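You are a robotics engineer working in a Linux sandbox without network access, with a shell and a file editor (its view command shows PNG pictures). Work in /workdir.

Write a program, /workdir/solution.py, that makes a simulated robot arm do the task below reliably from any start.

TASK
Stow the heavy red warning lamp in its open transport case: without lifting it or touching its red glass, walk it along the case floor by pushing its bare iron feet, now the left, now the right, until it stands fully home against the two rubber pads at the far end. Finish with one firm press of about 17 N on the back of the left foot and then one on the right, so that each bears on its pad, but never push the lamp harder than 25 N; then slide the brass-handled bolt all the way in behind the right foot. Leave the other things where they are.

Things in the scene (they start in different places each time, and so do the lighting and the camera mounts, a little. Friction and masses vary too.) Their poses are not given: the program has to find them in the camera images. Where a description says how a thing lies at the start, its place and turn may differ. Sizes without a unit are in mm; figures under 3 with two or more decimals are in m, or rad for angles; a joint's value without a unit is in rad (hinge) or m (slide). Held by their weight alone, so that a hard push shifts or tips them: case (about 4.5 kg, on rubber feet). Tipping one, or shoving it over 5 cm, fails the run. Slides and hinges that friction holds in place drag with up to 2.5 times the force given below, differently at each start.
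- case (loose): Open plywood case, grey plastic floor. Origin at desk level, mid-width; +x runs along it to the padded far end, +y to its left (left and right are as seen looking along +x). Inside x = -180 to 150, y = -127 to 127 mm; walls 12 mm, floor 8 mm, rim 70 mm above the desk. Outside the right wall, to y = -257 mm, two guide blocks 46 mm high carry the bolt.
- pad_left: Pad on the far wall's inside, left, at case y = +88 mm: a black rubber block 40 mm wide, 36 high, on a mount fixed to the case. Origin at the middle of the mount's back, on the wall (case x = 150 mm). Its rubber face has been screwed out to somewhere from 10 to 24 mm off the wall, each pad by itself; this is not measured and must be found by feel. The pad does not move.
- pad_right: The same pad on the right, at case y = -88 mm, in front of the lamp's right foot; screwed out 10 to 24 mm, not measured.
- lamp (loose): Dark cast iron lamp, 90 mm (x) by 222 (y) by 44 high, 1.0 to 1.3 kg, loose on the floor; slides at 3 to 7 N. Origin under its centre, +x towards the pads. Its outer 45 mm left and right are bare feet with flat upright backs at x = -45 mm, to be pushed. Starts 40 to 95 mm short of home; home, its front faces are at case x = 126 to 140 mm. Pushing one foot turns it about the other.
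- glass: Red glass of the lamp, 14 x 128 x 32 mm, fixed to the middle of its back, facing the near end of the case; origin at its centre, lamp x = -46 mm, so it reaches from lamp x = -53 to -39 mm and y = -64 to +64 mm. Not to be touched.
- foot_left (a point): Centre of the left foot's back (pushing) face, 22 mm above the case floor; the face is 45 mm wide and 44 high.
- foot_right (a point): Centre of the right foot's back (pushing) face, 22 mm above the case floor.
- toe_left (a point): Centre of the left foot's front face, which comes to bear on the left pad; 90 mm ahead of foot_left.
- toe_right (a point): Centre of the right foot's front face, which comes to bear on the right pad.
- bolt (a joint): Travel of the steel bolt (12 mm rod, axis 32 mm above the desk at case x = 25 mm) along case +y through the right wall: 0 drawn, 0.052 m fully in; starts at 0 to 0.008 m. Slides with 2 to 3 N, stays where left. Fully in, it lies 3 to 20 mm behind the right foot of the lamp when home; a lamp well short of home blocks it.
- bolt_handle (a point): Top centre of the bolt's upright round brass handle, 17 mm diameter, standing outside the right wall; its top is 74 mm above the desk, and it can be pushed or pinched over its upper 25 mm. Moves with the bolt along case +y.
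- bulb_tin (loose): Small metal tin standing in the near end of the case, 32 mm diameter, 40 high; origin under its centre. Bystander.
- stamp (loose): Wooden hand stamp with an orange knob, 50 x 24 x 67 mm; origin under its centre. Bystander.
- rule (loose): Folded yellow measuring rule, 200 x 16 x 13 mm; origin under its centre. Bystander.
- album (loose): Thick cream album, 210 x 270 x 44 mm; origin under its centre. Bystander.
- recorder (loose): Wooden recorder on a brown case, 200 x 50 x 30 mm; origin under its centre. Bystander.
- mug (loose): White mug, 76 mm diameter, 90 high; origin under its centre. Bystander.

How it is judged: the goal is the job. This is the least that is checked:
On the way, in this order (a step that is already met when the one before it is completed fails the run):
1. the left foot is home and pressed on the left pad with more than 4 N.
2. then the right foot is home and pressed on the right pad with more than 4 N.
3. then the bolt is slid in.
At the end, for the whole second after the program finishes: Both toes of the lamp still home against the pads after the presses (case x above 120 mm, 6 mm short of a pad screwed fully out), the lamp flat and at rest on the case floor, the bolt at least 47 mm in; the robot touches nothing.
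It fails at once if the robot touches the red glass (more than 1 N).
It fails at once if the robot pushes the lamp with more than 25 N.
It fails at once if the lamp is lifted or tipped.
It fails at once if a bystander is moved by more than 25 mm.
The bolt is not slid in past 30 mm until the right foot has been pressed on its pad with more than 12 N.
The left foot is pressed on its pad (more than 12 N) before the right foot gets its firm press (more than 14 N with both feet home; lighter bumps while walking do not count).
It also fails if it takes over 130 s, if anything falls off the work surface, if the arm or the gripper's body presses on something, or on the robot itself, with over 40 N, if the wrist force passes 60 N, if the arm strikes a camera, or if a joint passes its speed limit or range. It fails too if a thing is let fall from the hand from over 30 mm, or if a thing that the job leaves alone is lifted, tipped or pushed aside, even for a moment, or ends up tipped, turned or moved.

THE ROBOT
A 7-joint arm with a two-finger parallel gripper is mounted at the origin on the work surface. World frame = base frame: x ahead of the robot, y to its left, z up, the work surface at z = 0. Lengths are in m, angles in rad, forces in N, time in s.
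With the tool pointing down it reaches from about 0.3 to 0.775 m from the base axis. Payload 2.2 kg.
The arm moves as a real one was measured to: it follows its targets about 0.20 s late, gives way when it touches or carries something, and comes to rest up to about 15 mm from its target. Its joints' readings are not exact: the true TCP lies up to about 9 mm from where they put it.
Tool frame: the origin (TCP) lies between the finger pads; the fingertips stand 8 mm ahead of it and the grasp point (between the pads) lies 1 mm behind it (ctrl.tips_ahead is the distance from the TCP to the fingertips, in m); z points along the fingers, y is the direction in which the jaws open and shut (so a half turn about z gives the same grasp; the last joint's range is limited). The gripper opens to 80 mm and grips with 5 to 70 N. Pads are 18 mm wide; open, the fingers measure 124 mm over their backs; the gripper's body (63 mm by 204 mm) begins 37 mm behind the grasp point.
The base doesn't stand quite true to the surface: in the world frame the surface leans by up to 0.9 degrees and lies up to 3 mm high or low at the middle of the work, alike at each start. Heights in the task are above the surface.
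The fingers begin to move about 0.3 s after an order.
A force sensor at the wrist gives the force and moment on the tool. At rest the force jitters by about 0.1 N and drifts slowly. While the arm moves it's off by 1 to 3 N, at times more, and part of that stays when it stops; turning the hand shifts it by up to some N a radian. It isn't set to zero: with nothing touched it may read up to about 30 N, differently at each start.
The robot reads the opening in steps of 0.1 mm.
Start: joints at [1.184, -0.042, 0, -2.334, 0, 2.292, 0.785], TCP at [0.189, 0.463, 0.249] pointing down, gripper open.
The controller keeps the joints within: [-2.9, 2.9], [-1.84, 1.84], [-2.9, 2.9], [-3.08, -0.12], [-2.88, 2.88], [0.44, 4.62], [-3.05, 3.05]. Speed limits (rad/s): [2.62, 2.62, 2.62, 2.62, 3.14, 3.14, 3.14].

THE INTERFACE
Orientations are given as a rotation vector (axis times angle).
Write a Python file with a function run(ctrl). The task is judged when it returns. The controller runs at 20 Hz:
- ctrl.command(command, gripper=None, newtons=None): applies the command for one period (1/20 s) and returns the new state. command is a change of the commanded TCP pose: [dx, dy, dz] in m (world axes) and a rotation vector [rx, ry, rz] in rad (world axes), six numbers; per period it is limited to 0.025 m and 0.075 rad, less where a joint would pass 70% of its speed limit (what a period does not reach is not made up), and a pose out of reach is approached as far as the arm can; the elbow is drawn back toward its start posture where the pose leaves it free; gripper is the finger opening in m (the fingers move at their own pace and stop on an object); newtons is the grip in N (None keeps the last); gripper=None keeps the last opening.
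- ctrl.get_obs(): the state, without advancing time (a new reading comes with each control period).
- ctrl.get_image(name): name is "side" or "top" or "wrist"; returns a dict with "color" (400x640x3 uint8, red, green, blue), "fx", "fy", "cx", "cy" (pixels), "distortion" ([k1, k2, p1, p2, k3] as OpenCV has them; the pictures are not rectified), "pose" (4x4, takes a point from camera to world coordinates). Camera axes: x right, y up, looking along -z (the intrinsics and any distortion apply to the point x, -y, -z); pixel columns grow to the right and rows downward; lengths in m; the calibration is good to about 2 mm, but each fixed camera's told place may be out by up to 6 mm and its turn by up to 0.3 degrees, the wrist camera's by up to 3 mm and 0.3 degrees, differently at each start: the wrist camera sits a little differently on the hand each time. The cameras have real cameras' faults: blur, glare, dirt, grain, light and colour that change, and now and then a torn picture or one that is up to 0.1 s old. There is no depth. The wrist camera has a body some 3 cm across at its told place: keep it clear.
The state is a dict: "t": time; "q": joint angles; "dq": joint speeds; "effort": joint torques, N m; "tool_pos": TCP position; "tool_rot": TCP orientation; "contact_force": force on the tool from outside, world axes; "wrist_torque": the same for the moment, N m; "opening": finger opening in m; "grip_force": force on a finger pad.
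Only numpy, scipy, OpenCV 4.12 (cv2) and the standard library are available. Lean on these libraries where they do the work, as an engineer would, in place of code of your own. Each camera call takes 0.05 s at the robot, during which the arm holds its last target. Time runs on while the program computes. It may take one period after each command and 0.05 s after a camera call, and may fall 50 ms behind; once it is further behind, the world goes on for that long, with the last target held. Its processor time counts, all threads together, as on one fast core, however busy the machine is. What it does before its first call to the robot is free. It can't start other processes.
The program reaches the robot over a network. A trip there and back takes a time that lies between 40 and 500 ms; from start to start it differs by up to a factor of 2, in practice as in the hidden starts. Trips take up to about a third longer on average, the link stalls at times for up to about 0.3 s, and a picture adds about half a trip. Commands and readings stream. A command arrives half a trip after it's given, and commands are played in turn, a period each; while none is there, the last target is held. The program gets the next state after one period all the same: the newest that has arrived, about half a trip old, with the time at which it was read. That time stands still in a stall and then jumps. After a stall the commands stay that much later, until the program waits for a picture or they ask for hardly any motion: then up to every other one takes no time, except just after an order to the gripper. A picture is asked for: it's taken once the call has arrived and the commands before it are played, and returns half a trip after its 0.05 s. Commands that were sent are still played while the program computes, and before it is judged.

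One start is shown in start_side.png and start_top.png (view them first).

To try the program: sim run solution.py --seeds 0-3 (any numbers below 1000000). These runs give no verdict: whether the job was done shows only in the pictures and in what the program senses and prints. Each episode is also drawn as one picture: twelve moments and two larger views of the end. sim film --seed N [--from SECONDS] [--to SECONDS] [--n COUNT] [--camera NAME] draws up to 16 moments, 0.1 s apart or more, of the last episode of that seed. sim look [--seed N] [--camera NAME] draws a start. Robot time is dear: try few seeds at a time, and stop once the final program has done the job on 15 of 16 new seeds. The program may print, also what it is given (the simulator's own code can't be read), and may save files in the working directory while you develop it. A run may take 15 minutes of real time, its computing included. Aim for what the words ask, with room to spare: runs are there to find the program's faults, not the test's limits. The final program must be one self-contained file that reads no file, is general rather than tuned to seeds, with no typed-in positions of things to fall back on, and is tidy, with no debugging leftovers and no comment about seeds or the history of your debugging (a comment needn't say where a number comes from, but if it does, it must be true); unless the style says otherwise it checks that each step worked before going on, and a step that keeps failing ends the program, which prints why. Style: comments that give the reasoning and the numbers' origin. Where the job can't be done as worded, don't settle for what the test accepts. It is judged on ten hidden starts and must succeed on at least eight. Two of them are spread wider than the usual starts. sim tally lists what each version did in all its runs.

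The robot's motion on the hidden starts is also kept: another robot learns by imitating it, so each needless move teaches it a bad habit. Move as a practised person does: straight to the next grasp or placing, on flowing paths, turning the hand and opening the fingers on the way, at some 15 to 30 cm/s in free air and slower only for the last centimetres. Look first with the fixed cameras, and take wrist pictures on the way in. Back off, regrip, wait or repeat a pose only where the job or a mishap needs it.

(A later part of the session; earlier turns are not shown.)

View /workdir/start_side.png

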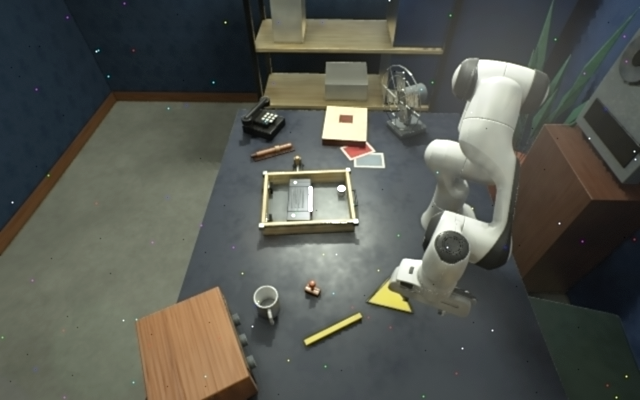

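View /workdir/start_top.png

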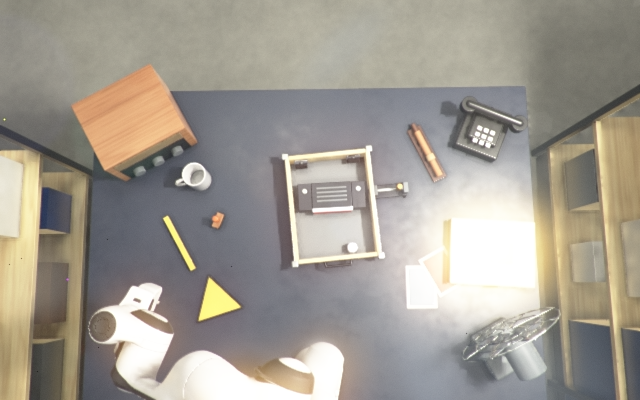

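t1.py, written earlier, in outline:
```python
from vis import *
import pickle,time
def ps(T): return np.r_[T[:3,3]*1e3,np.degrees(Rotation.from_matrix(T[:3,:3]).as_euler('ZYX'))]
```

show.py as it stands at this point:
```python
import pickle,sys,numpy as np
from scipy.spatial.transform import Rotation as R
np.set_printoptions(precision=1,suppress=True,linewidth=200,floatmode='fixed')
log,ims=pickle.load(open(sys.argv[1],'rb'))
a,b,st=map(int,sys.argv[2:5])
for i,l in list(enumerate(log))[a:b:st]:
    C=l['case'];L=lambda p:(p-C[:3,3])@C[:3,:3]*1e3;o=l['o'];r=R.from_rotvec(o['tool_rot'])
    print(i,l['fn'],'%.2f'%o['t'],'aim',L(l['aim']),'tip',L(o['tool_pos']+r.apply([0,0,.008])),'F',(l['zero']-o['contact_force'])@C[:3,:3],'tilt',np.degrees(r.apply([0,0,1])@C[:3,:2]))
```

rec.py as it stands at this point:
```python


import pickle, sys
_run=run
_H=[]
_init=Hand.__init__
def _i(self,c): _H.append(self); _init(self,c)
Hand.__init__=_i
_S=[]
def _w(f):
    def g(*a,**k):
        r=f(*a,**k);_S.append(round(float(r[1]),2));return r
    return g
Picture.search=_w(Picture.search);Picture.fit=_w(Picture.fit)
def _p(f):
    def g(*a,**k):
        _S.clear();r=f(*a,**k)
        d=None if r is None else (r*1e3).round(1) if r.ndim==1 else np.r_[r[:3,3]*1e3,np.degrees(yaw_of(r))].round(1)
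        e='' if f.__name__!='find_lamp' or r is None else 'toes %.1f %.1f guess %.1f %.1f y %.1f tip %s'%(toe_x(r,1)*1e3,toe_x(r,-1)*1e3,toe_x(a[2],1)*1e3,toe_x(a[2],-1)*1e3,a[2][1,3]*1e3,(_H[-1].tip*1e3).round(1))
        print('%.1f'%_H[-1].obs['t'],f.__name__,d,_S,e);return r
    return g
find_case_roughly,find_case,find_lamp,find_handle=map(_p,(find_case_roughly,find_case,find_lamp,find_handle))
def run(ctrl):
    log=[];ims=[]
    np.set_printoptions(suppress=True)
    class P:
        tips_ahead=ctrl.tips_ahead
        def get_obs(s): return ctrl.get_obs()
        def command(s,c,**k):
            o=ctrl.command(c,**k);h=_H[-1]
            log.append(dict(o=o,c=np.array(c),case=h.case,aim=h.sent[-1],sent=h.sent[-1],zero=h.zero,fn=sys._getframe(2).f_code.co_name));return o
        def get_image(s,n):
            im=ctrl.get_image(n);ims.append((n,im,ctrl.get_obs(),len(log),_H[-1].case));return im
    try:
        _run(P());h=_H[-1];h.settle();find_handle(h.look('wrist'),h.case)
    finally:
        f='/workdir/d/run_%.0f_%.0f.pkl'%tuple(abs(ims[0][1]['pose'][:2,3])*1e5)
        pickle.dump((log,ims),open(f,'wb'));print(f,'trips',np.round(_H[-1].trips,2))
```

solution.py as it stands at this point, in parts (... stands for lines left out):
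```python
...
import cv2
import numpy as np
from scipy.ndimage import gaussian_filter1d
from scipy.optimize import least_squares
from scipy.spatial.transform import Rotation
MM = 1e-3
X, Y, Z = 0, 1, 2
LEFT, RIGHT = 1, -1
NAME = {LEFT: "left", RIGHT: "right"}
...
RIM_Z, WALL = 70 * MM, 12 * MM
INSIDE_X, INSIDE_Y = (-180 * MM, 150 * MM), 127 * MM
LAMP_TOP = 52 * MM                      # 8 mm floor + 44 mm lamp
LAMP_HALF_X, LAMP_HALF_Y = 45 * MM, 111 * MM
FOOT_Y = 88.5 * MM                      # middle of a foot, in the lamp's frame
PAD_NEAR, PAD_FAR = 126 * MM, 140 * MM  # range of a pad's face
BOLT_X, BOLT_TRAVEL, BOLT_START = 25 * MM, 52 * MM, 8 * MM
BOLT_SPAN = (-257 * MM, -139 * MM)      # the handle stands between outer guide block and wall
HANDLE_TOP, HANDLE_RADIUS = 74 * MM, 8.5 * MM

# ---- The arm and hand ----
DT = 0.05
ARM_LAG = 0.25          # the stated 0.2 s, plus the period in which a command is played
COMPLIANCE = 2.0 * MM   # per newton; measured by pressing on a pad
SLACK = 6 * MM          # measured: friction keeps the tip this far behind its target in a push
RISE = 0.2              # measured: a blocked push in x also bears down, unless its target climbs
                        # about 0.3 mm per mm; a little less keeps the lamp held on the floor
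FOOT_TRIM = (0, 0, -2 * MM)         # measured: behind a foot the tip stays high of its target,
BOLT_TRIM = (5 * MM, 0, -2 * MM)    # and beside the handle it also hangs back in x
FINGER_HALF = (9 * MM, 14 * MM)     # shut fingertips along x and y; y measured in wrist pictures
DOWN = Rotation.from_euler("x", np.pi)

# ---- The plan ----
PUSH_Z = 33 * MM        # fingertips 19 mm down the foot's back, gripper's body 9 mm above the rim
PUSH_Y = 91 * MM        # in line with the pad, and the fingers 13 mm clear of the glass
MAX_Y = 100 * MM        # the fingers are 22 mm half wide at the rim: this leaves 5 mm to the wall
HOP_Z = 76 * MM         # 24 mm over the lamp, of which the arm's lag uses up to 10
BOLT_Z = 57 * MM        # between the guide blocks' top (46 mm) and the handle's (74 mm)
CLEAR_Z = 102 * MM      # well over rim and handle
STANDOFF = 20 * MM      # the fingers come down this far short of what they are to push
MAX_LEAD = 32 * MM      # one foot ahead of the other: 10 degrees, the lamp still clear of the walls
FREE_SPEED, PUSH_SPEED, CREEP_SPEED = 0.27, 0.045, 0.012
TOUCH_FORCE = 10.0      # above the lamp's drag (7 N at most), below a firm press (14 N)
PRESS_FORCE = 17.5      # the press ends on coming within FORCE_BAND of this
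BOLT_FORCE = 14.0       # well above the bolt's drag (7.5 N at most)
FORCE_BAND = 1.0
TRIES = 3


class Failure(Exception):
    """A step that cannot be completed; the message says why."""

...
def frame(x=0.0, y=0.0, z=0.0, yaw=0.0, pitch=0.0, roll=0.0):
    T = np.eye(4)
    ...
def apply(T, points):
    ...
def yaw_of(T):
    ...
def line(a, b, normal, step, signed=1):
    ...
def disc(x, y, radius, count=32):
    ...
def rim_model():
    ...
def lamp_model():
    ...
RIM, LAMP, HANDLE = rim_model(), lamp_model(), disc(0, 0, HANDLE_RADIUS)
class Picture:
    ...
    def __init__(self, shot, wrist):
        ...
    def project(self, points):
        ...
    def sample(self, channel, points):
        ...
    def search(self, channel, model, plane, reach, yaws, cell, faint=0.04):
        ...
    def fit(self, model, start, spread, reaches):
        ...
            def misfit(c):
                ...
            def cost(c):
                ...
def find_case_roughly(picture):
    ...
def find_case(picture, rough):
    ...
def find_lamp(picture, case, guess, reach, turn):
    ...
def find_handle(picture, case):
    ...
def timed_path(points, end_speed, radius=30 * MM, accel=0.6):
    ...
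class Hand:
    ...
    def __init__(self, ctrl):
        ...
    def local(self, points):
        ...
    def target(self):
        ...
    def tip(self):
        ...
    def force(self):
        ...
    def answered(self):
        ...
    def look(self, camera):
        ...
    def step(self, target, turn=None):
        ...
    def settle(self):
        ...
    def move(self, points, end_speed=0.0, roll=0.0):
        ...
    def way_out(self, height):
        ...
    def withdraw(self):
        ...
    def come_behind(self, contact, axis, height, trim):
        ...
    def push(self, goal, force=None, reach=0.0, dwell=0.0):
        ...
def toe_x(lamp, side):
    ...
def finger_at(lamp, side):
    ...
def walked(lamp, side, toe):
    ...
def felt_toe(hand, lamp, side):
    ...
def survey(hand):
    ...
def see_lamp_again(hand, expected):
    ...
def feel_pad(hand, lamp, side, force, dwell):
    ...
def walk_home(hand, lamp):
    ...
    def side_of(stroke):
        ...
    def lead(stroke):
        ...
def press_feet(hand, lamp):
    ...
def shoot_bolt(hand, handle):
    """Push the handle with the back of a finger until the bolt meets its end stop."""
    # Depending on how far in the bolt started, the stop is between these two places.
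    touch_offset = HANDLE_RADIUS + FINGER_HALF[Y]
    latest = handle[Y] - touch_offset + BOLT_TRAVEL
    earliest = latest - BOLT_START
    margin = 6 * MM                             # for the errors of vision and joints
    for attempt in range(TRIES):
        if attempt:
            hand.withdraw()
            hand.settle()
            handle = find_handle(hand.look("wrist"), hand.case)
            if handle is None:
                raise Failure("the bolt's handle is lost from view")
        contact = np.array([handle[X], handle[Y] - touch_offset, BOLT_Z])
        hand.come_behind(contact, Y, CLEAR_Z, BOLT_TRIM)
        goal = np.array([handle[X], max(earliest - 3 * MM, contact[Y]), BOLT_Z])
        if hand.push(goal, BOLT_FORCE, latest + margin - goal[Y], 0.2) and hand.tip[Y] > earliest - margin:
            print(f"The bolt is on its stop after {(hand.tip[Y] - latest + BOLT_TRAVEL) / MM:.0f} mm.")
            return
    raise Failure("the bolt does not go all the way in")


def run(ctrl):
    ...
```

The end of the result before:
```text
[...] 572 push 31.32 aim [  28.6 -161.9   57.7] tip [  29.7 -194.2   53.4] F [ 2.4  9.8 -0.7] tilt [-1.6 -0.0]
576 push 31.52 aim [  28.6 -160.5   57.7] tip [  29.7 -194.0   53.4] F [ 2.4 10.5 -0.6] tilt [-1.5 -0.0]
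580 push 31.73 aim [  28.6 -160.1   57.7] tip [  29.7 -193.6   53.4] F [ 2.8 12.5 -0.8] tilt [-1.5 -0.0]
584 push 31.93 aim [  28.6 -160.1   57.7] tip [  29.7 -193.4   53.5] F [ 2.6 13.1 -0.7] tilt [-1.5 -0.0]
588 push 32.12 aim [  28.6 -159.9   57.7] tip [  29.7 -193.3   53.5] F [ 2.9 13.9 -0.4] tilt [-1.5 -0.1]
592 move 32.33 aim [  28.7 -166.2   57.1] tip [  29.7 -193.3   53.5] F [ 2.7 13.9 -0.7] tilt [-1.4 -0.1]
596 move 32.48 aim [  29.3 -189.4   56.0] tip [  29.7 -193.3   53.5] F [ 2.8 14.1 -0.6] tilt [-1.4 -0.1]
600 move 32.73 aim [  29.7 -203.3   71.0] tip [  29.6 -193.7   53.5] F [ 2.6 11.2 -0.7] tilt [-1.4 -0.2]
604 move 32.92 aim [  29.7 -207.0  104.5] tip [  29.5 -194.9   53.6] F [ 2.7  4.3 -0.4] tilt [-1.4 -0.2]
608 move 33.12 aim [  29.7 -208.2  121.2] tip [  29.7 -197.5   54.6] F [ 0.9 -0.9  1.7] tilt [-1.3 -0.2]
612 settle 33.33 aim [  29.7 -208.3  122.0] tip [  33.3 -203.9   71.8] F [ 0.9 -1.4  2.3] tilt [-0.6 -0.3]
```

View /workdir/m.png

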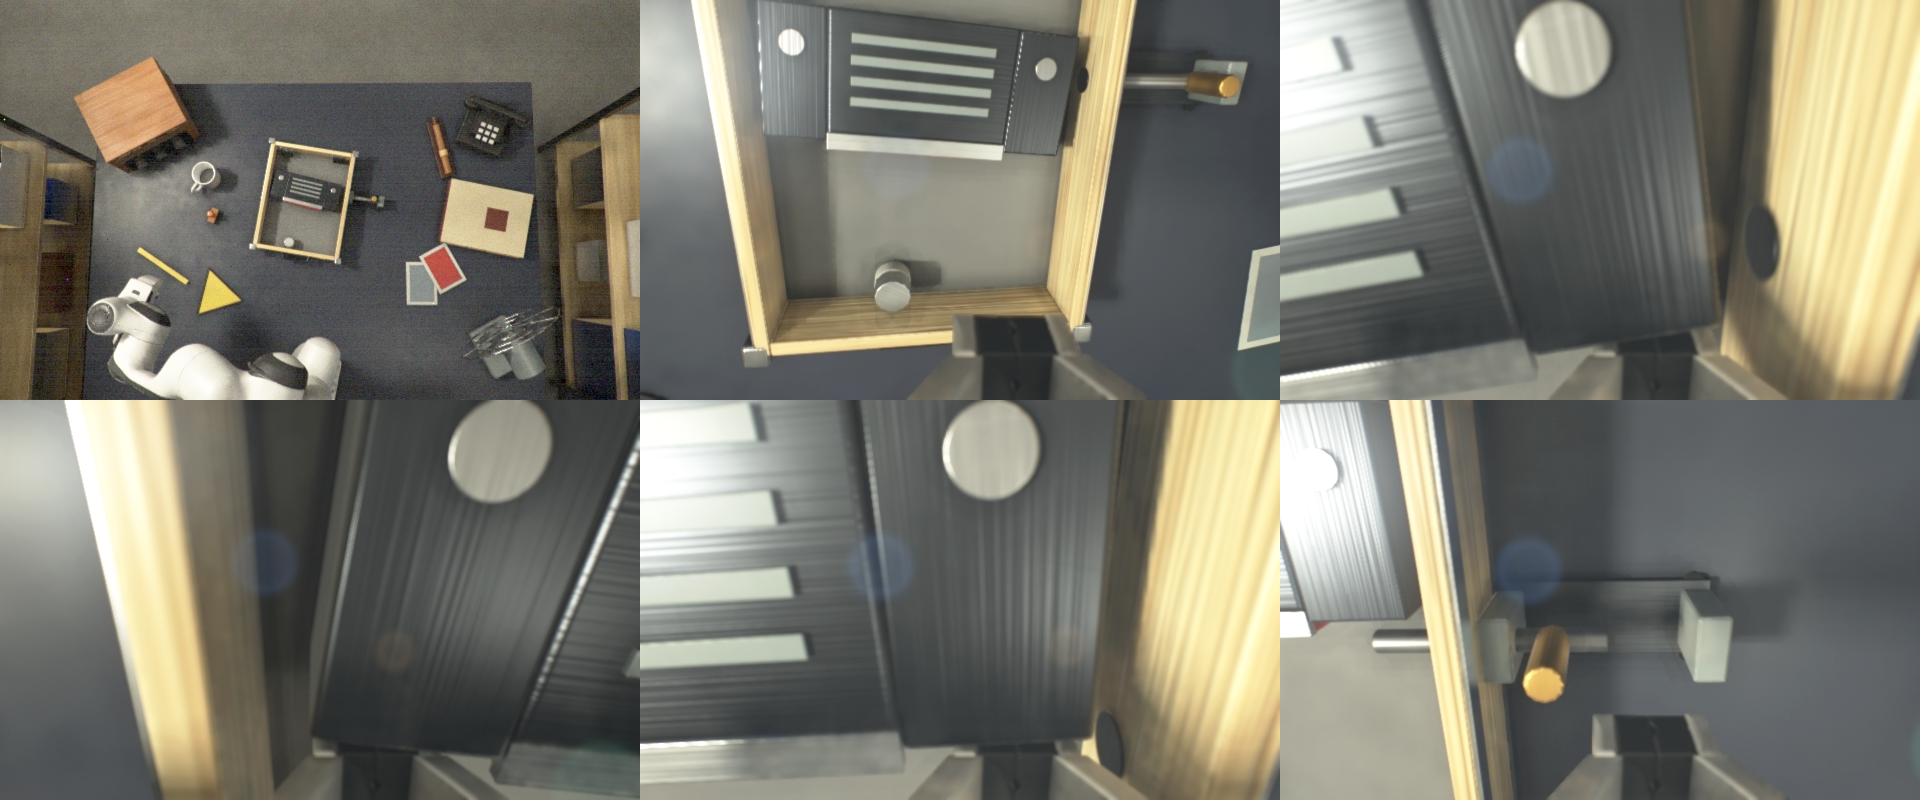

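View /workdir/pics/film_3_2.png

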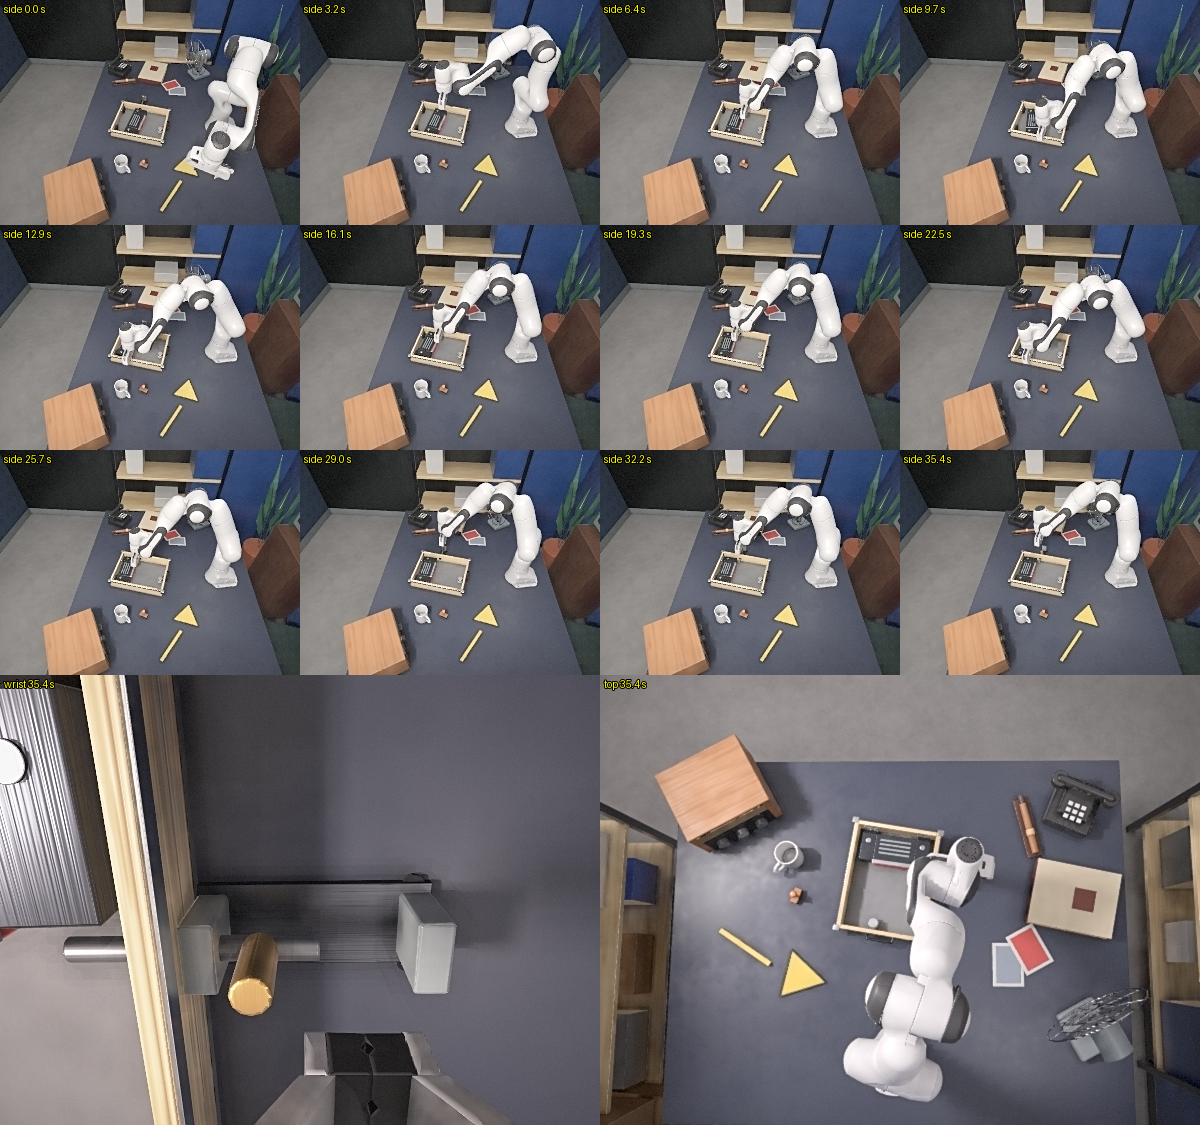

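```bash
cd /workdir; python3 - <<'E'
s=open('solution.py').read()
s=s.replace("RISE = 0.2 ","RISE = 0.25").replace("FORCE_BAND = 1.0","FORCE_BAND = 1.5").replace("BOLT_Z = 57","BOLT_Z = 58")
s=s.replace("BOLT_TRIM = (5 * MM, 0, -2 * MM)    # and beside the handle it also hangs back in x\n","BOLT_TRIM = (4 * MM, 0, 0)          # and beside the handle it hangs back in x\nBOLT_DRIFT = 5 * MM     # measured: the tip creeps this far forward while it slides the bolt\n")
s=s.replace("goal = np.array([handle[X], max","goal = np.array([handle[X] - BOLT_DRIFT, max")
open('solution.py','w').write(s)
s=open('rec.py').read()
s=s.replace("_S.clear();r=f(*a,**k)\n","_S.clear();r=f(*a,**k)\n        if f.__name__=='find_lamp' and r is not None:_L.append(r)\n").replace("_S=[]","_S=[];_L=[]")
s=s.replace("zero=h.zero,","zero=h.zero,tip=h.local(o['tool_pos']+Rotation.from_rotvec(o['tool_rot']).apply(h.ahead)),nl=len(_L),axis=h.axis,")
s=s.replace("pickle.dump((log,ims),open(f,'wb'));","pickle.dump((log,ims),open(f,'wb'));_sum(log);")
s+='''
def _sum(log):
    T=np.array([l['tip'] for l in log])*1e3;F=np.array([(l['zero']-l['o']['contact_force'])@l['case'][:3,:3] for l in log])
    g=[]
    for l in log:
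        if l['nl'] and l['tip'][2]<.056 and l['tip'][1]>-.13:
            g.append(min(abs(apply(np.linalg.inv(L),l['tip'])[1])-.064-.014 for L in _L[l['nl']-1:l['nl']] if 1) if l['fn']!='push' else 1)
            if l['fn']=='push':
                c=[apply(np.linalg.inv(L),l['tip']) for L in _L[l['nl']-1:l['nl']+1]];g[-1]=min(abs(p[1]) for p in c)-.078
    low=(T[:,2]<45)&(abs(T[:,1])<127);ld=low&(F[:,0]>4)
    b=(T[:,1]<-170)&(T[:,2]<68)&(T[:,1]>-245)
    print('glass gap %.1f zmin %.1f |y|max %.1f xmin %.0f Fxmax %.1f Fz loaded %.1f..%.1f |Fy| %.1f'%(min(g)*1e3,T[low,2].min(),abs(T[low,1]).max(),T[low,0].min(),F[low,0].max(),F[ld,2].min(),F[ld,2].max(),abs(F[ld,1]).max()))
    if b.any():print('bolt x',T[b,0][::10].round(0),'z %.1f..%.1f'%(T[b,2].min(),np.median(T[b,2])),'F',F[b].max(0).round(1),F[b].min(0).round(1))
'''
open('rec.py','w').write(s)
E
cat solution.py rec.py > dbg.py; for s in 126 120 132 123; do sim run dbg.py --seeds $s; done
```

```text
seed 126: ran (39.74 s, 0.17 s of it while the program computed)
  peaks (forces smoothed over 0.04 s; joint_speed as a share of its limit): {'wrist_N': 17.67, 'joint_speed': 0.24}
  printed:
    0.4 find_case_roughly [436. 160.   0.  12.] [0.96] 
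    3.3 find_case [449.3 160.7   6.4  10.6] [0.44, 0.84] 
    3.3 find_lamp [14.6  2.7 52.  -4.7] [0.88, 0.95] toes 66.7 52.2 guess 65.0 65.0 y 0.0 tip [-23.8  -8.3 267.2]
    3.3 find_handle [  24. -222.] [0.82] 
    6.0 find_lamp [15.1  6.3 52.  -8.8] [0.15, 0.95] toes 73.1 46.0 guess 79.1 52.2 y 0.0 tip [-24.8  95.4  33.3]
    10.5 find_lamp [40.6  7.1 52.   7.3] [0.21, 0.96] toes 74.0 96.4 guess 73.1 103.0 y 3.3 tip [  3.4 -93.6  33.3]
    15.6 find_lamp [61.8  6.8 52.  -7.8] [0.12, 0.96] toes 118.4 94.4 guess 118.4 96.4 y 4.1 tip [ 18.7 101.1  33.7]
    21.0 find_lamp [75.9  4.9 52.   3.5] [0.23, 0.97] toes 115.4 126.2 guess 118.4 125.7 y 3.8 tip [ 26.4 -88.9  34.2]
    Pressed the left foot with 16.9 N, toe at x = 121 mm.
    Pressed the right foot with 16.9 N, toe at x = 127 mm.
    The bolt is on its stop after 48 mm.
    38.3 find_handle [  22. -174.] [0.9] 
    glass gap -12.7 zmin 31.7 |y|max 102.7 xmin -76 Fxmax 17.8 Fz loaded -6.6..0.3 |Fy| 2.0
    bolt x [24. 25. 25. 25. 24. 24. 24. 24.] z 56.2..56.6 F [ 5.1 14.   2.3] [ 0.  -0.2 -3.8]
    /workdir/d/run_32267_5397.pkl trips [0.39 0.27 0.39 0.43 0.37 0.39]
seed 126 drawn, picture: /workdir/pics/film_4_126.png
1 run
seed 120: ran (36.48 s, 0.18 s of it while the program computed)
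  peaks (forces smoothed over 0.04 s; joint_speed as a share of its limit): {'wrist_N': 19.24, 'joint_speed': 0.25}
  printed:
    0.2 find_case_roughly [ 496. -148.    0.    4.] [0.95] 
    4.0 find_case [ 508.8 -143.4    4.     2.8] [0.43, 0.71] 
    4.0 find_lamp [18.8  1.1 52.  -1.1] [0.88, 0.98] toes 65.6 62.1 guess 65.0 65.0 y 0.0 tip [-26.2  -8.5 268.6]
    4.0 find_handle [  24. -222.] [0.75] 
    6.9 find_lamp [22.1  4.7 52.  -8.1] [0.14, 0.95] toes 79.1 54.1 guess 85.7 62.1 y 0.0 tip [-15.6  96.2  33.8]
    10.8 find_lamp [44.9  2.7 52.   5.4] [0.22, 0.94] toes 81.4 97.9 guess 79.1 106.1 y 1.7 tip [  4.6 -94.4  33.9]
    15.7 find_lamp [ 67.4   0.   52.  -10.3] [0.12, 0.98] toes 127.5 95.8 guess 127.6 97.9 y 0.0 tip [27.9 97.9 34.6]
    20.2 find_lamp [81.2 -1.1 52.   0.5] [0.24, 0.97] toes 125.5 126.9 guess 127.5 126.7 y 0.0 tip [ 27.3 -92.2  34.6]
    Pressed the left foot with 16.7 N, toe at x = 130 mm.
    Pressed the right foot with 17.9 N, toe at x = 126 mm.
    The bolt is on its stop after 50 mm.
    35.1 find_handle [  30. -174.] [0.55] 
    glass gap -11.8 zmin 32.4 |y|max 98.2 xmin -71 Fxmax 18.9 Fz loaded -5.9..0.8 |Fy| 2.0
    bolt x [29. 29. 28. 28. 29. 29. 28.] z 55.7..57.0 F [ 1.7 15.5  3. ] [-5.3  0.6 -1.8]
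    /workdir/d/run_29681_2989.pkl trips [0.26 0.22 0.22 0.26 0.22 0.2 ]
seed 120 drawn, picture: /workdir/pics/film_5_120.png
1 run
seed 132: ran (37.68 s, 0.28 s of it while the program computed)
  peaks (forces smoothed over 0.04 s; joint_speed as a share of its limit): {'wrist_N': 17.51, 'joint_speed': 0.2}
  printed:
    0.4 find_case_roughly [540.  56.   0.   8.] [0.97] 
    3.9 find_case [551.   54.7   8.1   8.3] [0.47, 0.94] 
    3.9 find_lamp [25.3  1.2 52.   4.3] [0.9, 0.97] toes 63.6 76.8 guess 65.0 65.0 y 0.0 tip [-23.2  -8.6 267. ]
    3.9 find_handle [  22. -222.] [0.79] 
    7.2 find_lamp [32.9  4.6 52.  -5.7] [0.15, 1.0] toes 86.6 68.8 guess 95.5 76.8 y 0.0 tip [-5.8 95.7 33.6]
    11.2 find_lamp [52.7  3.3 52.   3.4] [0.2, 0.97] toes 92.5 102.8 guess 86.6 109.8 y 1.6 tip [  9.1 -94.5  33.7]
    15.7 find_lamp [68.8  0.5 52.  -3. ] [0.13, 0.94] toes 118.4 109.2 guess 117.5 102.8 y 0.3 tip [17.8 95.5 34.1]
    20.3 find_lamp [76.4  0.4 52.   2.2] [0.22, 1.0] toes 118.0 124.8 guess 118.4 123.8 y 0.0 tip [ 24.6 -93.   34.3]
    Pressed the left foot with 16.3 N, toe at x = 119 mm.
    Pressed the right foot with 16.4 N, toe at x = 124 mm.
    The bolt is on its stop after 51 mm.
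    36.2 find_handle [  21. -174.] [0.93] 
    glass gap -6.3 zmin 31.4 |y|max 96.5 xmin -63 Fxmax 17.4 Fz loaded -5.9..0.6 |Fy| 2.5
    bolt x [23. 25. 24. 24. 24. 24. 24. 24.] z 55.7..56.2 F [ 3.2 13.7  1.1] [-1.5 -0.  -2.2]
    /workdir/d/run_32405_3056.pkl trips [0.42 0.38 0.41 0.37 0.41 0.43]
seed 132 drawn, picture: /workdir/pics/film_6_132.png
1 run
seed 123: ran (40.78 s, 0.35 s of it while the program computed)
  peaks (forces smoothed over 0.04 s; joint_speed as a share of its limit): {'wrist_N': 17.7, 'joint_speed': 0.24}
  printed:
    0.5 find_case_roughly [468. -36.   0.  -8.] [0.96] 
    4.1 find_case [474.5 -46.3   7.2  -7.6] [0.45, 0.9] 
    4.1 find_lamp [ 6.1  3.5 52.  -2.5] [0.9, 0.92] toes 54.9 47.2 guess 65.0 65.0 y 0.0 tip [-24.5  -8.4 267.2]
    4.1 find_handle [  22. -218.] [0.79] 
    7.2 find_lamp [ 9.6  5.9 52.  -8.8] [0.15, 0.96] toes 67.7 40.5 guess 75.8 47.2 y 0.5 tip [-24.8  98.   33.3]
    11.7 find_lamp [37.4  5.7 52.   8.5] [0.22, 0.97] toes 68.8 95.0 guess 67.7 100.4 y 2.9 tip [  0.7 -93.8  33.4]
    17.7 find_lamp [ 65.6   3.1  52.  -10.5] [0.13, 0.94] toes 125.9 93.7 guess 125.7 95.0 y 2.7 tip [ 26.1 100.   33.9]
    22.6 find_lamp [77.2  0.5 52.   0.5] [0.24, 0.98] toes 121.4 123.0 guess 125.9 122.5 y 0.1 tip [ 23.2 -90.4  34.2]
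    Pressed the left foot with 16.8 N, toe at x = 128 mm.
    Pressed the right foot with 17.1 N, toe at x = 122 mm.
    The bolt is on its stop after 44 mm.
    39.2 find_handle [  21. -175.] [0.86] 
    glass gap -17.1 zmin 32.3 |y|max 101.1 xmin -81 Fxmax 17.5 Fz loaded -6.1..0.4 |Fy| 2.9
    bolt x [21. 23. 24. 24. 23. 23. 23. 23.] z 55.9..56.3 F [ 4.  13.5  0.7] [-1.2  0.3 -4.3]
    /workdir/d/run_29878_2296.pkl trips [0.42 0.41 0.42 0.39 0.42 0.38]
seed 123 drawn, picture: /workdir/pics/film_7_123.png
1 run
```

```bash
cd /workdir; python3 - <<'E'
s=open('rec.py').read()
a=s.index("    g=[]\n");b=s.index("    low=")
s=s[:a]+'''    g=[]
    for l in log:
        if l['nl'] and abs(l['tip'][1])<.13:
            A=_L[l['nl']-1];B=_L[min(l['nl'],len(_L)-1)];side=np.sign(l['tip'][1]);u=0
            if l['tip'][2]<.04 and abs(toe_x(B,side)-toe_x(A,side))>.012:
                u=np.clip((l['tip'][0]-finger_at(A,side)[0])/(finger_at(B,side)[0]-finger_at(A,side)[0]),0,1)
            L=frame(*(A[:3,3]*(1-u)+B[:3,3]*u),yaw_of(A)*(1-u)+yaw_of(B)*u);p=apply(np.linalg.inv(L),l['tip'])
            g.append(np.linalg.norm(np.maximum([-.053-p[0]-.009,abs(p[1])-.078,p[2]-.002],0)))
'''+s[b:]
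s=s.replace("find_handle(h.look('wrist'),h.case)\n","""find_handle(h.look('wrist'),h.case)
        if CHECK:
            h.move([[.1,-.01,.25]]);h.settle();h.settle();p=h.look('wrist');C=find_case(p,h.case)
            if C is not None: find_lamp(p,C,frame(.085,0,LAMP_TOP),(.02,.02),.1)
""")
s=s.replace("import pickle, sys","import pickle, sys\nCHECK=1")
open('rec.py','w').write(s)
E
cat solution.py rec.py > dbg.py; sim run dbg.py --seeds 132; python3 - <<'E'
import sys;sys.path.insert(0,'/workdir')
from solution import *
import pickle
from t1 import draw,ps
log,ims=pickle.load(open('/workdir/d/run_32405_3056.pkl','rb'));out=[]
for i,g in((1,.02),(-1,.08)):
    p=Picture(ims[i][1],True);C=find_case(p,ims[-1][4]);L=find_lamp(p,C,frame(g,0,LAMP_TOP),(.03,.02),.15);print(ps(C),ps(L))
    out.append(draw(ims[i][1],p,[(RIM,C@frame(z=RIM_Z)),(LAMP,C@L),(HANDLE,C@frame(.025,-.222 if i==1 else -.174,.074))]))
cv2.imwrite('/workdir/m.png',np.hstack(out))
E
```

View /workdir/m.png

```text
seed 132: ran (40.15 s, 0.42 s of it while the program computed)
  peaks (forces smoothed over 0.04 s; joint_speed as a share of its limit): {'wrist_N': 17.43, 'joint_speed': 0.2}
  printed:
    0.4 find_case_roughly [540.  56.   0.   8.] [0.97] 
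    3.9 find_case [551.   54.7   8.1   8.3] [0.47, 0.94] 
    3.9 find_lamp [25.3  1.2 52.   4.3] [0.9, 0.97] toes 63.6 76.8 guess 65.0 65.0 y 0.0 tip [-23.2  -8.6 267. ]
    3.9 find_handle [  22. -222.] [0.79] 
    7.2 find_lamp [32.9  4.6 52.  -5.7] [0.15, 1.0] toes 86.6 68.8 guess 95.5 76.8 y 0.0 tip [-5.8 95.7 33.6]
    11.2 find_lamp [51.8  3.3 52.   2.8] [0.21, 0.97] toes 92.5 101.0 guess 86.6 109.8 y 1.6 tip [  9.1 -94.4  33.7]
    15.7 find_lamp [68.6  0.5 52.  -3.1] [0.13, 0.94] toes 118.3 108.7 guess 117.5 101.0 y 0.3 tip [17.8 96.  34. ]
    20.2 find_lamp [76.3  0.5 52.   2.3] [0.22, 1.0] toes 117.7 124.8 guess 118.3 123.8 y 0.0 tip [ 24.5 -93.   34.3]
    Pressed the left foot with 16.2 N, toe at x = 119 mm.
    Pressed the right foot with 16.4 N, toe at x = 124 mm.
    The bolt is on its stop after 51 mm.
    36.0 find_handle [  21. -174.] [0.94] 
    38.5 find_case [547.6  52.6   6.6   8. ] [0.56, 0.94] 
    38.5 find_lamp [83.2 -0.  52.   1.6] [0.93, 0.95] toes 125.7 130.7 guess 130.0 130.0 y 0.0 tip [ 98.6  -8.6 246.3]
    glass gap 5.3 zmin 31.4 |y|max 96.8 xmin -63 Fxmax 17.6 Fz loaded -5.6..0.7 |Fy| 2.4
    bolt x [23. 25. 24. 24. 24. 24. 24. 24.] z 55.7..56.2 F [ 3.6 13.4  1.1] [-1.6 -0.7 -2.3]
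    /workdir/d/run_32405_3056.pkl trips [0.42 0.38 0.42 0.39 0.42 0.39 0.39]
seed 132 drawn, picture: /workdir/pics/film_8_132.png
1 run
[550.9  54.7   8.4   8.3  -0.8  -0. ] [25.6  1.1 52.   4.2  0.   0. ]
[547.6  52.6   6.6   8.   -0.7  -0. ] [83.2 -0.  52.   1.6  0.   0. ]
```

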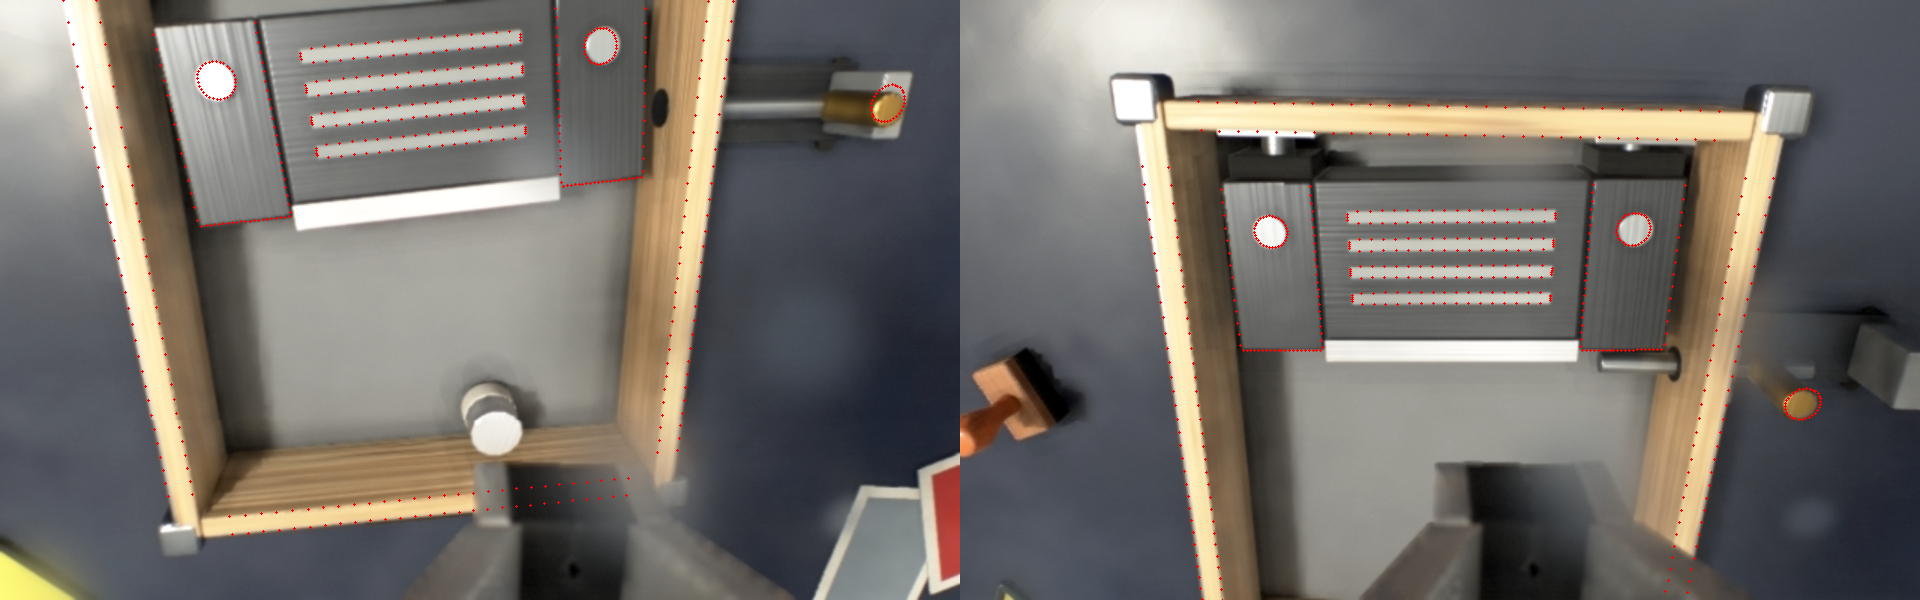

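```bash
cd /workdir; cat > t3.py <<'E'
import solution as S
from solution import *
import pickle,glob
from t1 import ps
for trim in(0,.001,.002):
  S.WALL=.012+trim;S.RIM=S.rim_model()
  for f in sorted(glob.glob('d/run*')):
    log,ims=pickle.load(open(f,'rb'));p=Picture(ims[1][1],True);C=find_case(p,ims[1][4])
    top,_=p.search(p.light,LAMP,C@frame(.02,0,LAMP_TOP),(.06,.02),np.arange(-.2,.21,.025),.00125);top,sh=p.fit(LAMP,top,[.01,.01,.005,.05,.003,.003],[.003,.002])
    h=find_handle(p,C)
    print(trim,ps(C),ps(np.linalg.inv(C)@top)[:3],None if h is None else h*1e3)
E
python3 t3.py; python3 show.py d/run_32405_3056.pkl 0 2000 2 | awk '{print}' | python3 -c "
import sys,re
for l in sys.stdin:
    t=list(map(float,re.search(r'tip \[(.*?)\]',l).group(1).split()))
    if 38<t[2]<72 and 55<abs(t[1])<100: print(l,end='')"
```

```text
0 [554.2  18.    6.9  -9.9  -0.6  -0.1] [18.5  2.3 52.1] [  22. -221.]
0 [559.   26.2   7.4   9.7  -0.8  -0. ] [11.3 -0.9 53.2] [  22. -191.]
0 [ 508.8 -143.4    4.     2.8   -0.3   -0.1] [18.8  1.1 54.5] [  24. -222.]
0 [474.5 -46.3   7.2  -7.6  -0.5   0. ] [ 6.1  3.5 54.1] [  22. -218.]
0 [449.3 160.7   6.4  10.6  -0.7   0. ] [14.6  2.7 54.5] [  24. -222.]
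0 [551.   54.7   8.1   8.3  -0.6  -0. ] [25.3  1.2 53.4] [  22. -222.]
0.001 [553.4  17.9   5.9 -10.1  -0.8  -0.1] [19.5  2.6 52.9] [  24. -222.]
0.001 [558.8  26.    6.5   9.7  -0.7  -0. ] [11.5 -0.8 54.1] [  22. -192.]
0.001 [ 508.9 -143.6    3.8    3.    -0.6   -0.1] [19.   1.1 54.6] [  23. -222.]
0.001 [473.6 -46.4   6.3  -7.7  -0.8  -0.1] [ 7.3  3.6 54.6] [  24. -218.]
0.001 [449.4 160.8   6.   10.7  -1.    0.1] [14.7  2.7 55. ] [  24. -223.]
0.001 [550.6  54.5   7.4   8.3  -0.8  -0.1] [26.1  1.3 53.9] [  22. -223.]
0.002 [553.1  17.8   4.7 -10.1  -0.7  -0. ] [19.6  2.7 54. ] [  24. -223.]
0.002 [559.3  25.9   5.2   9.7  -0.4  -0. ] [10.7 -0.5 55.4] [  21. -193.]
0.002 [ 508.4 -143.6    2.8    3.    -0.6   -0.1] [19.6  1.1 55.6] [  24. -223.]
0.002 [473.2 -46.5   5.2  -7.8  -0.7  -0.1] [ 7.5  3.8 55.4] [  25. -219.]
0.002 [449.6 160.7   5.1  10.6  -0.7   0. ] [14.4  2.8 55.8] [  24. -223.]
0.002 [550.4  54.3   6.3   8.3  -0.6  -0. ] [26.1  1.5 55.1] [  22. -224.]
88 push 5.77 aim [-32.9  90.4  31.0] tip [-61.5  89.6  53.8] F [ 0.7 -0.6  0.5] tilt [-1.2 -1.8]
90 push 5.87 aim [-28.4  90.8  31.0] tip [-63.1  88.6  39.8] F [ 0.3 -1.2  1.1] tilt [-1.3 -1.5]
126 move 8.27 aim [-38.9  -9.3  76.0] tip [-9.2 95.3 39.7] F [-0.6 -0.1  1.9] tilt [-0.4 -0.6]
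128 move 8.42 aim [-43.4 -35.1  76.0] tip [-10.3  92.6  54.9] F [-0.4 -2.0  1.0] tilt [-0.2 -0.5]
130 move 8.51 aim [-46.9 -55.6  75.9] tip [-11.9  86.1  63.2] F [ 0.0 -0.8 -0.3] tilt [-0.2 -0.4]
132 move 8.57 aim [-49.4 -69.9  72.8] tip [-13.7  77.8  67.2] F [ 0.0 -2.2 -1.3] tilt [-0.1 -0.3]
142 move 9.12 aim [-44.3 -81.4  31.0] tip [-41.4 -59.2  69.2] F [-0.3 -0.3  0.0] tilt [-1.5 -0.8]
144 push 9.20 aim [-39.1 -82.0  31.0] tip [-44.9 -72.2  68.5] F [-0.6  0.1  0.6] tilt [-1.6 -0.8]
146 push 9.28 aim [-34.6 -83.0  31.0] tip [-47.6 -79.6  67.5] F [-0.1  0.5 -0.7] tilt [-1.6 -0.7]
148 push 9.38 aim [-30.1 -84.0  31.0] tip [-50.2 -84.3  63.8] F [ 1.1  0.3 -0.9] tilt [-1.5 -0.7]
150 push 9.51 aim [-25.6 -84.3  31.0] tip [-52.0 -84.1  52.2] F [0.1 0.3 0.1] tilt [-1.3 -0.8]
152 push 9.57 aim [-21.1 -84.8  31.0] tip [-52.8 -82.9  45.8] F [ 0.1 -0.3  0.9] tilt [-1.4 -0.8]
190 move 12.17 aim [-16.2  -4.0  76.0] tip [  6.0 -96.0  40.0] F [-0.2  0.4  0.1] tilt [-0.4 -0.5]
192 move 12.27 aim [-19.2  22.4  76.0] tip [  5.6 -94.6  50.2] F [-0.4  1.4  0.7] tilt [-0.3 -0.4]
194 move 12.39 aim [-22.1  47.6  76.0] tip [  4.4 -87.6  62.4] F [ 1.1  0.8 -1.1] tilt [-0.1 -0.0]
196 move 12.50 aim [-24.4  67.5  75.8] tip [  2.2 -74.5  68.5] F [-0.5  1.7 -0.6] tilt [-0.0  0.3]
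198 move 12.57 aim [-26.0  81.2  72.4] tip [ -0.2 -60.0  69.9] F [ 0.8  0.1 -0.5] tilt [-0.2  0.5]
208 move 13.07 aim [-20.1  92.0  31.0] tip [-18.6  68.0  69.5] F [ 0.6 -0.3  0.4] tilt [-1.7  0.9]
210 push 13.19 aim [-14.9  92.2  31.0] tip [-22.0  83.7  68.2] F [ 0.8  0.4 -0.3] tilt [-1.6  0.8]
212 push 13.29 aim [-10.4  92.6  31.0] tip [-24.8  90.3  65.9] F [ 0.4 -0.7 -0.9] tilt [-1.5  0.7]
214 push 13.34 aim [-5.9 93.0 31.0] tip [-25.9  91.9  63.6] F [ 0.6 -0.6 -0.5] tilt [-1.4  0.7]
216 push 13.50 aim [-1.4 93.1 31.0] tip [-28.2  92.7  49.5] F [0.2 1.3 0.4] tilt [-1.3  0.7]
218 push 13.60 aim [ 3.1 93.3 31.0] tip [-30.0  92.4  39.3] F [ 0.0 -0.1  0.2] tilt [-1.5  0.7]
270 move 16.86 aim [-4.0  6.2 76.0] tip [13.2 96.5 42.2] F [-0.2 -0.1  0.2] tilt [-1.5  0.7]
272 move 16.97 aim [ -6.0 -20.1  76.0] tip [13.6 94.8 53.0] F [-1.0 -0.3 -0.3] tilt [-0.7  0.7]
274 move 17.07 aim [ -7.9 -44.9  76.0] tip [12.8 89.4 62.0] F [-0.3 -0.8 -0.9] tilt [-0.3  0.5]
276 move 17.17 aim [ -9.3 -64.3  75.7] tip [11.2 78.5 68.0] F [-0.9 -1.3 -0.5] tilt [-0.2  0.3]
278 move 17.24 aim [-10.3 -77.5  72.2] tip [ 9.5 65.2 70.0] F [-0.1  0.3 -0.1] tilt [-0.2  0.1]
288 move 17.78 aim [ -4.0 -87.9  31.0] tip [ -5.7 -73.2  69.6] F [0.5 0.5 0.6] tilt [-0.8 -0.8]
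290 push 17.86 aim [  1.1 -88.2  31.0] tip [ -7.7 -82.4  69.5] F [-0.3  1.0  0.1] tilt [-0.8 -0.8]
292 push 17.97 aim [  5.6 -88.8  31.0] tip [-10.4 -89.1  66.8] F [ 0.1  1.0 -0.2] tilt [-1.1 -0.7]
294 push 18.07 aim [ 10.1 -89.4  31.0] tip [-12.0 -90.3  58.8] F [-0.6 -0.1 -0.3] tilt [-1.3 -0.7]
296 push 18.12 aim [ 14.6 -89.5  31.0] tip [-12.7 -89.9  53.4] F [-0.6 -0.2 -0.2] tilt [-1.3 -0.7]
346 move 21.34 aim [ 3.5  3.5 76.0] tip [ 20.4 -94.7  41.2] F [-0.6 -1.4  1.1] tilt [-1.5 -0.5]
348 move 21.48 aim [ 1.8 30.3 76.0] tip [ 20.7 -93.0  54.4] F [ 0.0  0.9 -0.3] tilt [-0.6 -0.5]
350 move 21.58 aim [ 0.4 54.0 76.0] tip [ 19.8 -86.7  63.5] F [ 0.3  0.1 -1.6] tilt [-0.2 -0.3]
352 move 21.69 aim [-0.7 71.6 74.8] tip [ 18.1 -73.6  68.7] F [ 0.3  0.1 -0.5] tilt [-0.1 -0.1]
364 move 22.27 aim [ 8.1 89.6 31.0] tip [ 4.2 75.0 69.0] F [ 0.2 -2.4  0.9] tilt [-1.4  0.9]
366 push 22.40 aim [12.6 89.6 31.0] tip [ 1.0 87.3 67.4] F [ 0.2 -1.3  0.5] tilt [-1.5  0.8]
368 push 22.49 aim [17.1 89.6 31.0] tip [-0.9 90.6 64.1] F [-0.2 -0.8  0.2] tilt [-1.4  0.8]
370 push 22.58 aim [21.6 89.6 31.0] tip [-2.2 91.0 56.9] F [ 1.0 -0.4 -0.1] tilt [-1.4  0.8]
372 push 22.66 aim [26.1 89.2 31.5] tip [-3.2 90.7 48.9] F [ 0.9 -1.4  0.9] tilt [-1.4  0.8]
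374 push 22.76 aim [30.6 89.2 32.6] tip [-4.8 90.2 38.6] F [ 0.3 -0.1  1.0] tilt [-1.5  0.8]
428 move 25.45 aim [ 4.8 -6.7 76.0] tip [14.3 91.7 41.5] F [ 0.4 -0.5  2.0] tilt [-1.7  0.6]
430 move 25.58 aim [  5.0 -33.5  76.0] tip [14.8 89.4 54.3] F [-0.4 -0.9  0.8] tilt [-0.8  0.5]
432 move 25.68 aim [  5.2 -57.0  76.0] tip [14.7 83.9 62.5] F [ 0.1 -0.7  0.1] tilt [-0.4  0.3]
434 move 25.77 aim [  5.3 -74.5  74.8] tip [13.9 72.3 68.5] F [ 0.6 -0.7  0.1] tilt [-0.2  0.1]
446 move 26.39 aim [ 15.4 -92.3  31.0] tip [  3.2 -77.1  71.1] F [-1.7 -0.2 -0.1] tilt [-0.3 -0.9]
448 push 26.48 aim [ 19.9 -92.3  31.0] tip [  1.0 -87.2  70.4] F [-0.4  2.2 -1.6] tilt [-0.4 -0.9]
450 push 26.59 aim [ 24.4 -92.3  31.0] tip [ -1.4 -92.7  65.8] F [-0.3  1.8 -0.1] tilt [-0.8 -0.9]
452 push 26.69 aim [ 28.9 -92.3  31.0] tip [ -2.5 -93.4  57.0] F [-0.3  1.1 -0.6] tilt [-1.2 -0.8]
454 push 26.76 aim [ 33.4 -91.8  31.5] tip [ -2.6 -93.0  49.6] F [ 0.8 -0.1  2.0] tilt [-1.3 -0.8]
456 push 26.84 aim [ 37.9 -91.8  32.6] tip [ -1.8 -92.6  40.9] F [0.1 1.6 1.2] tilt [-1.5 -0.8]
514 move 29.77 aim [  16.5 -164.2  102.0] tip [ 22.2 -96.4  45.7] F [-0.5  1.0  1.3] tilt [-1.5 -0.6]
516 move 29.88 aim [  19.1 -191.0  102.0] tip [ 23.1 -97.8  60.6] F [0.9 0.7 2.0] tilt [-0.8 -0.7]
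```

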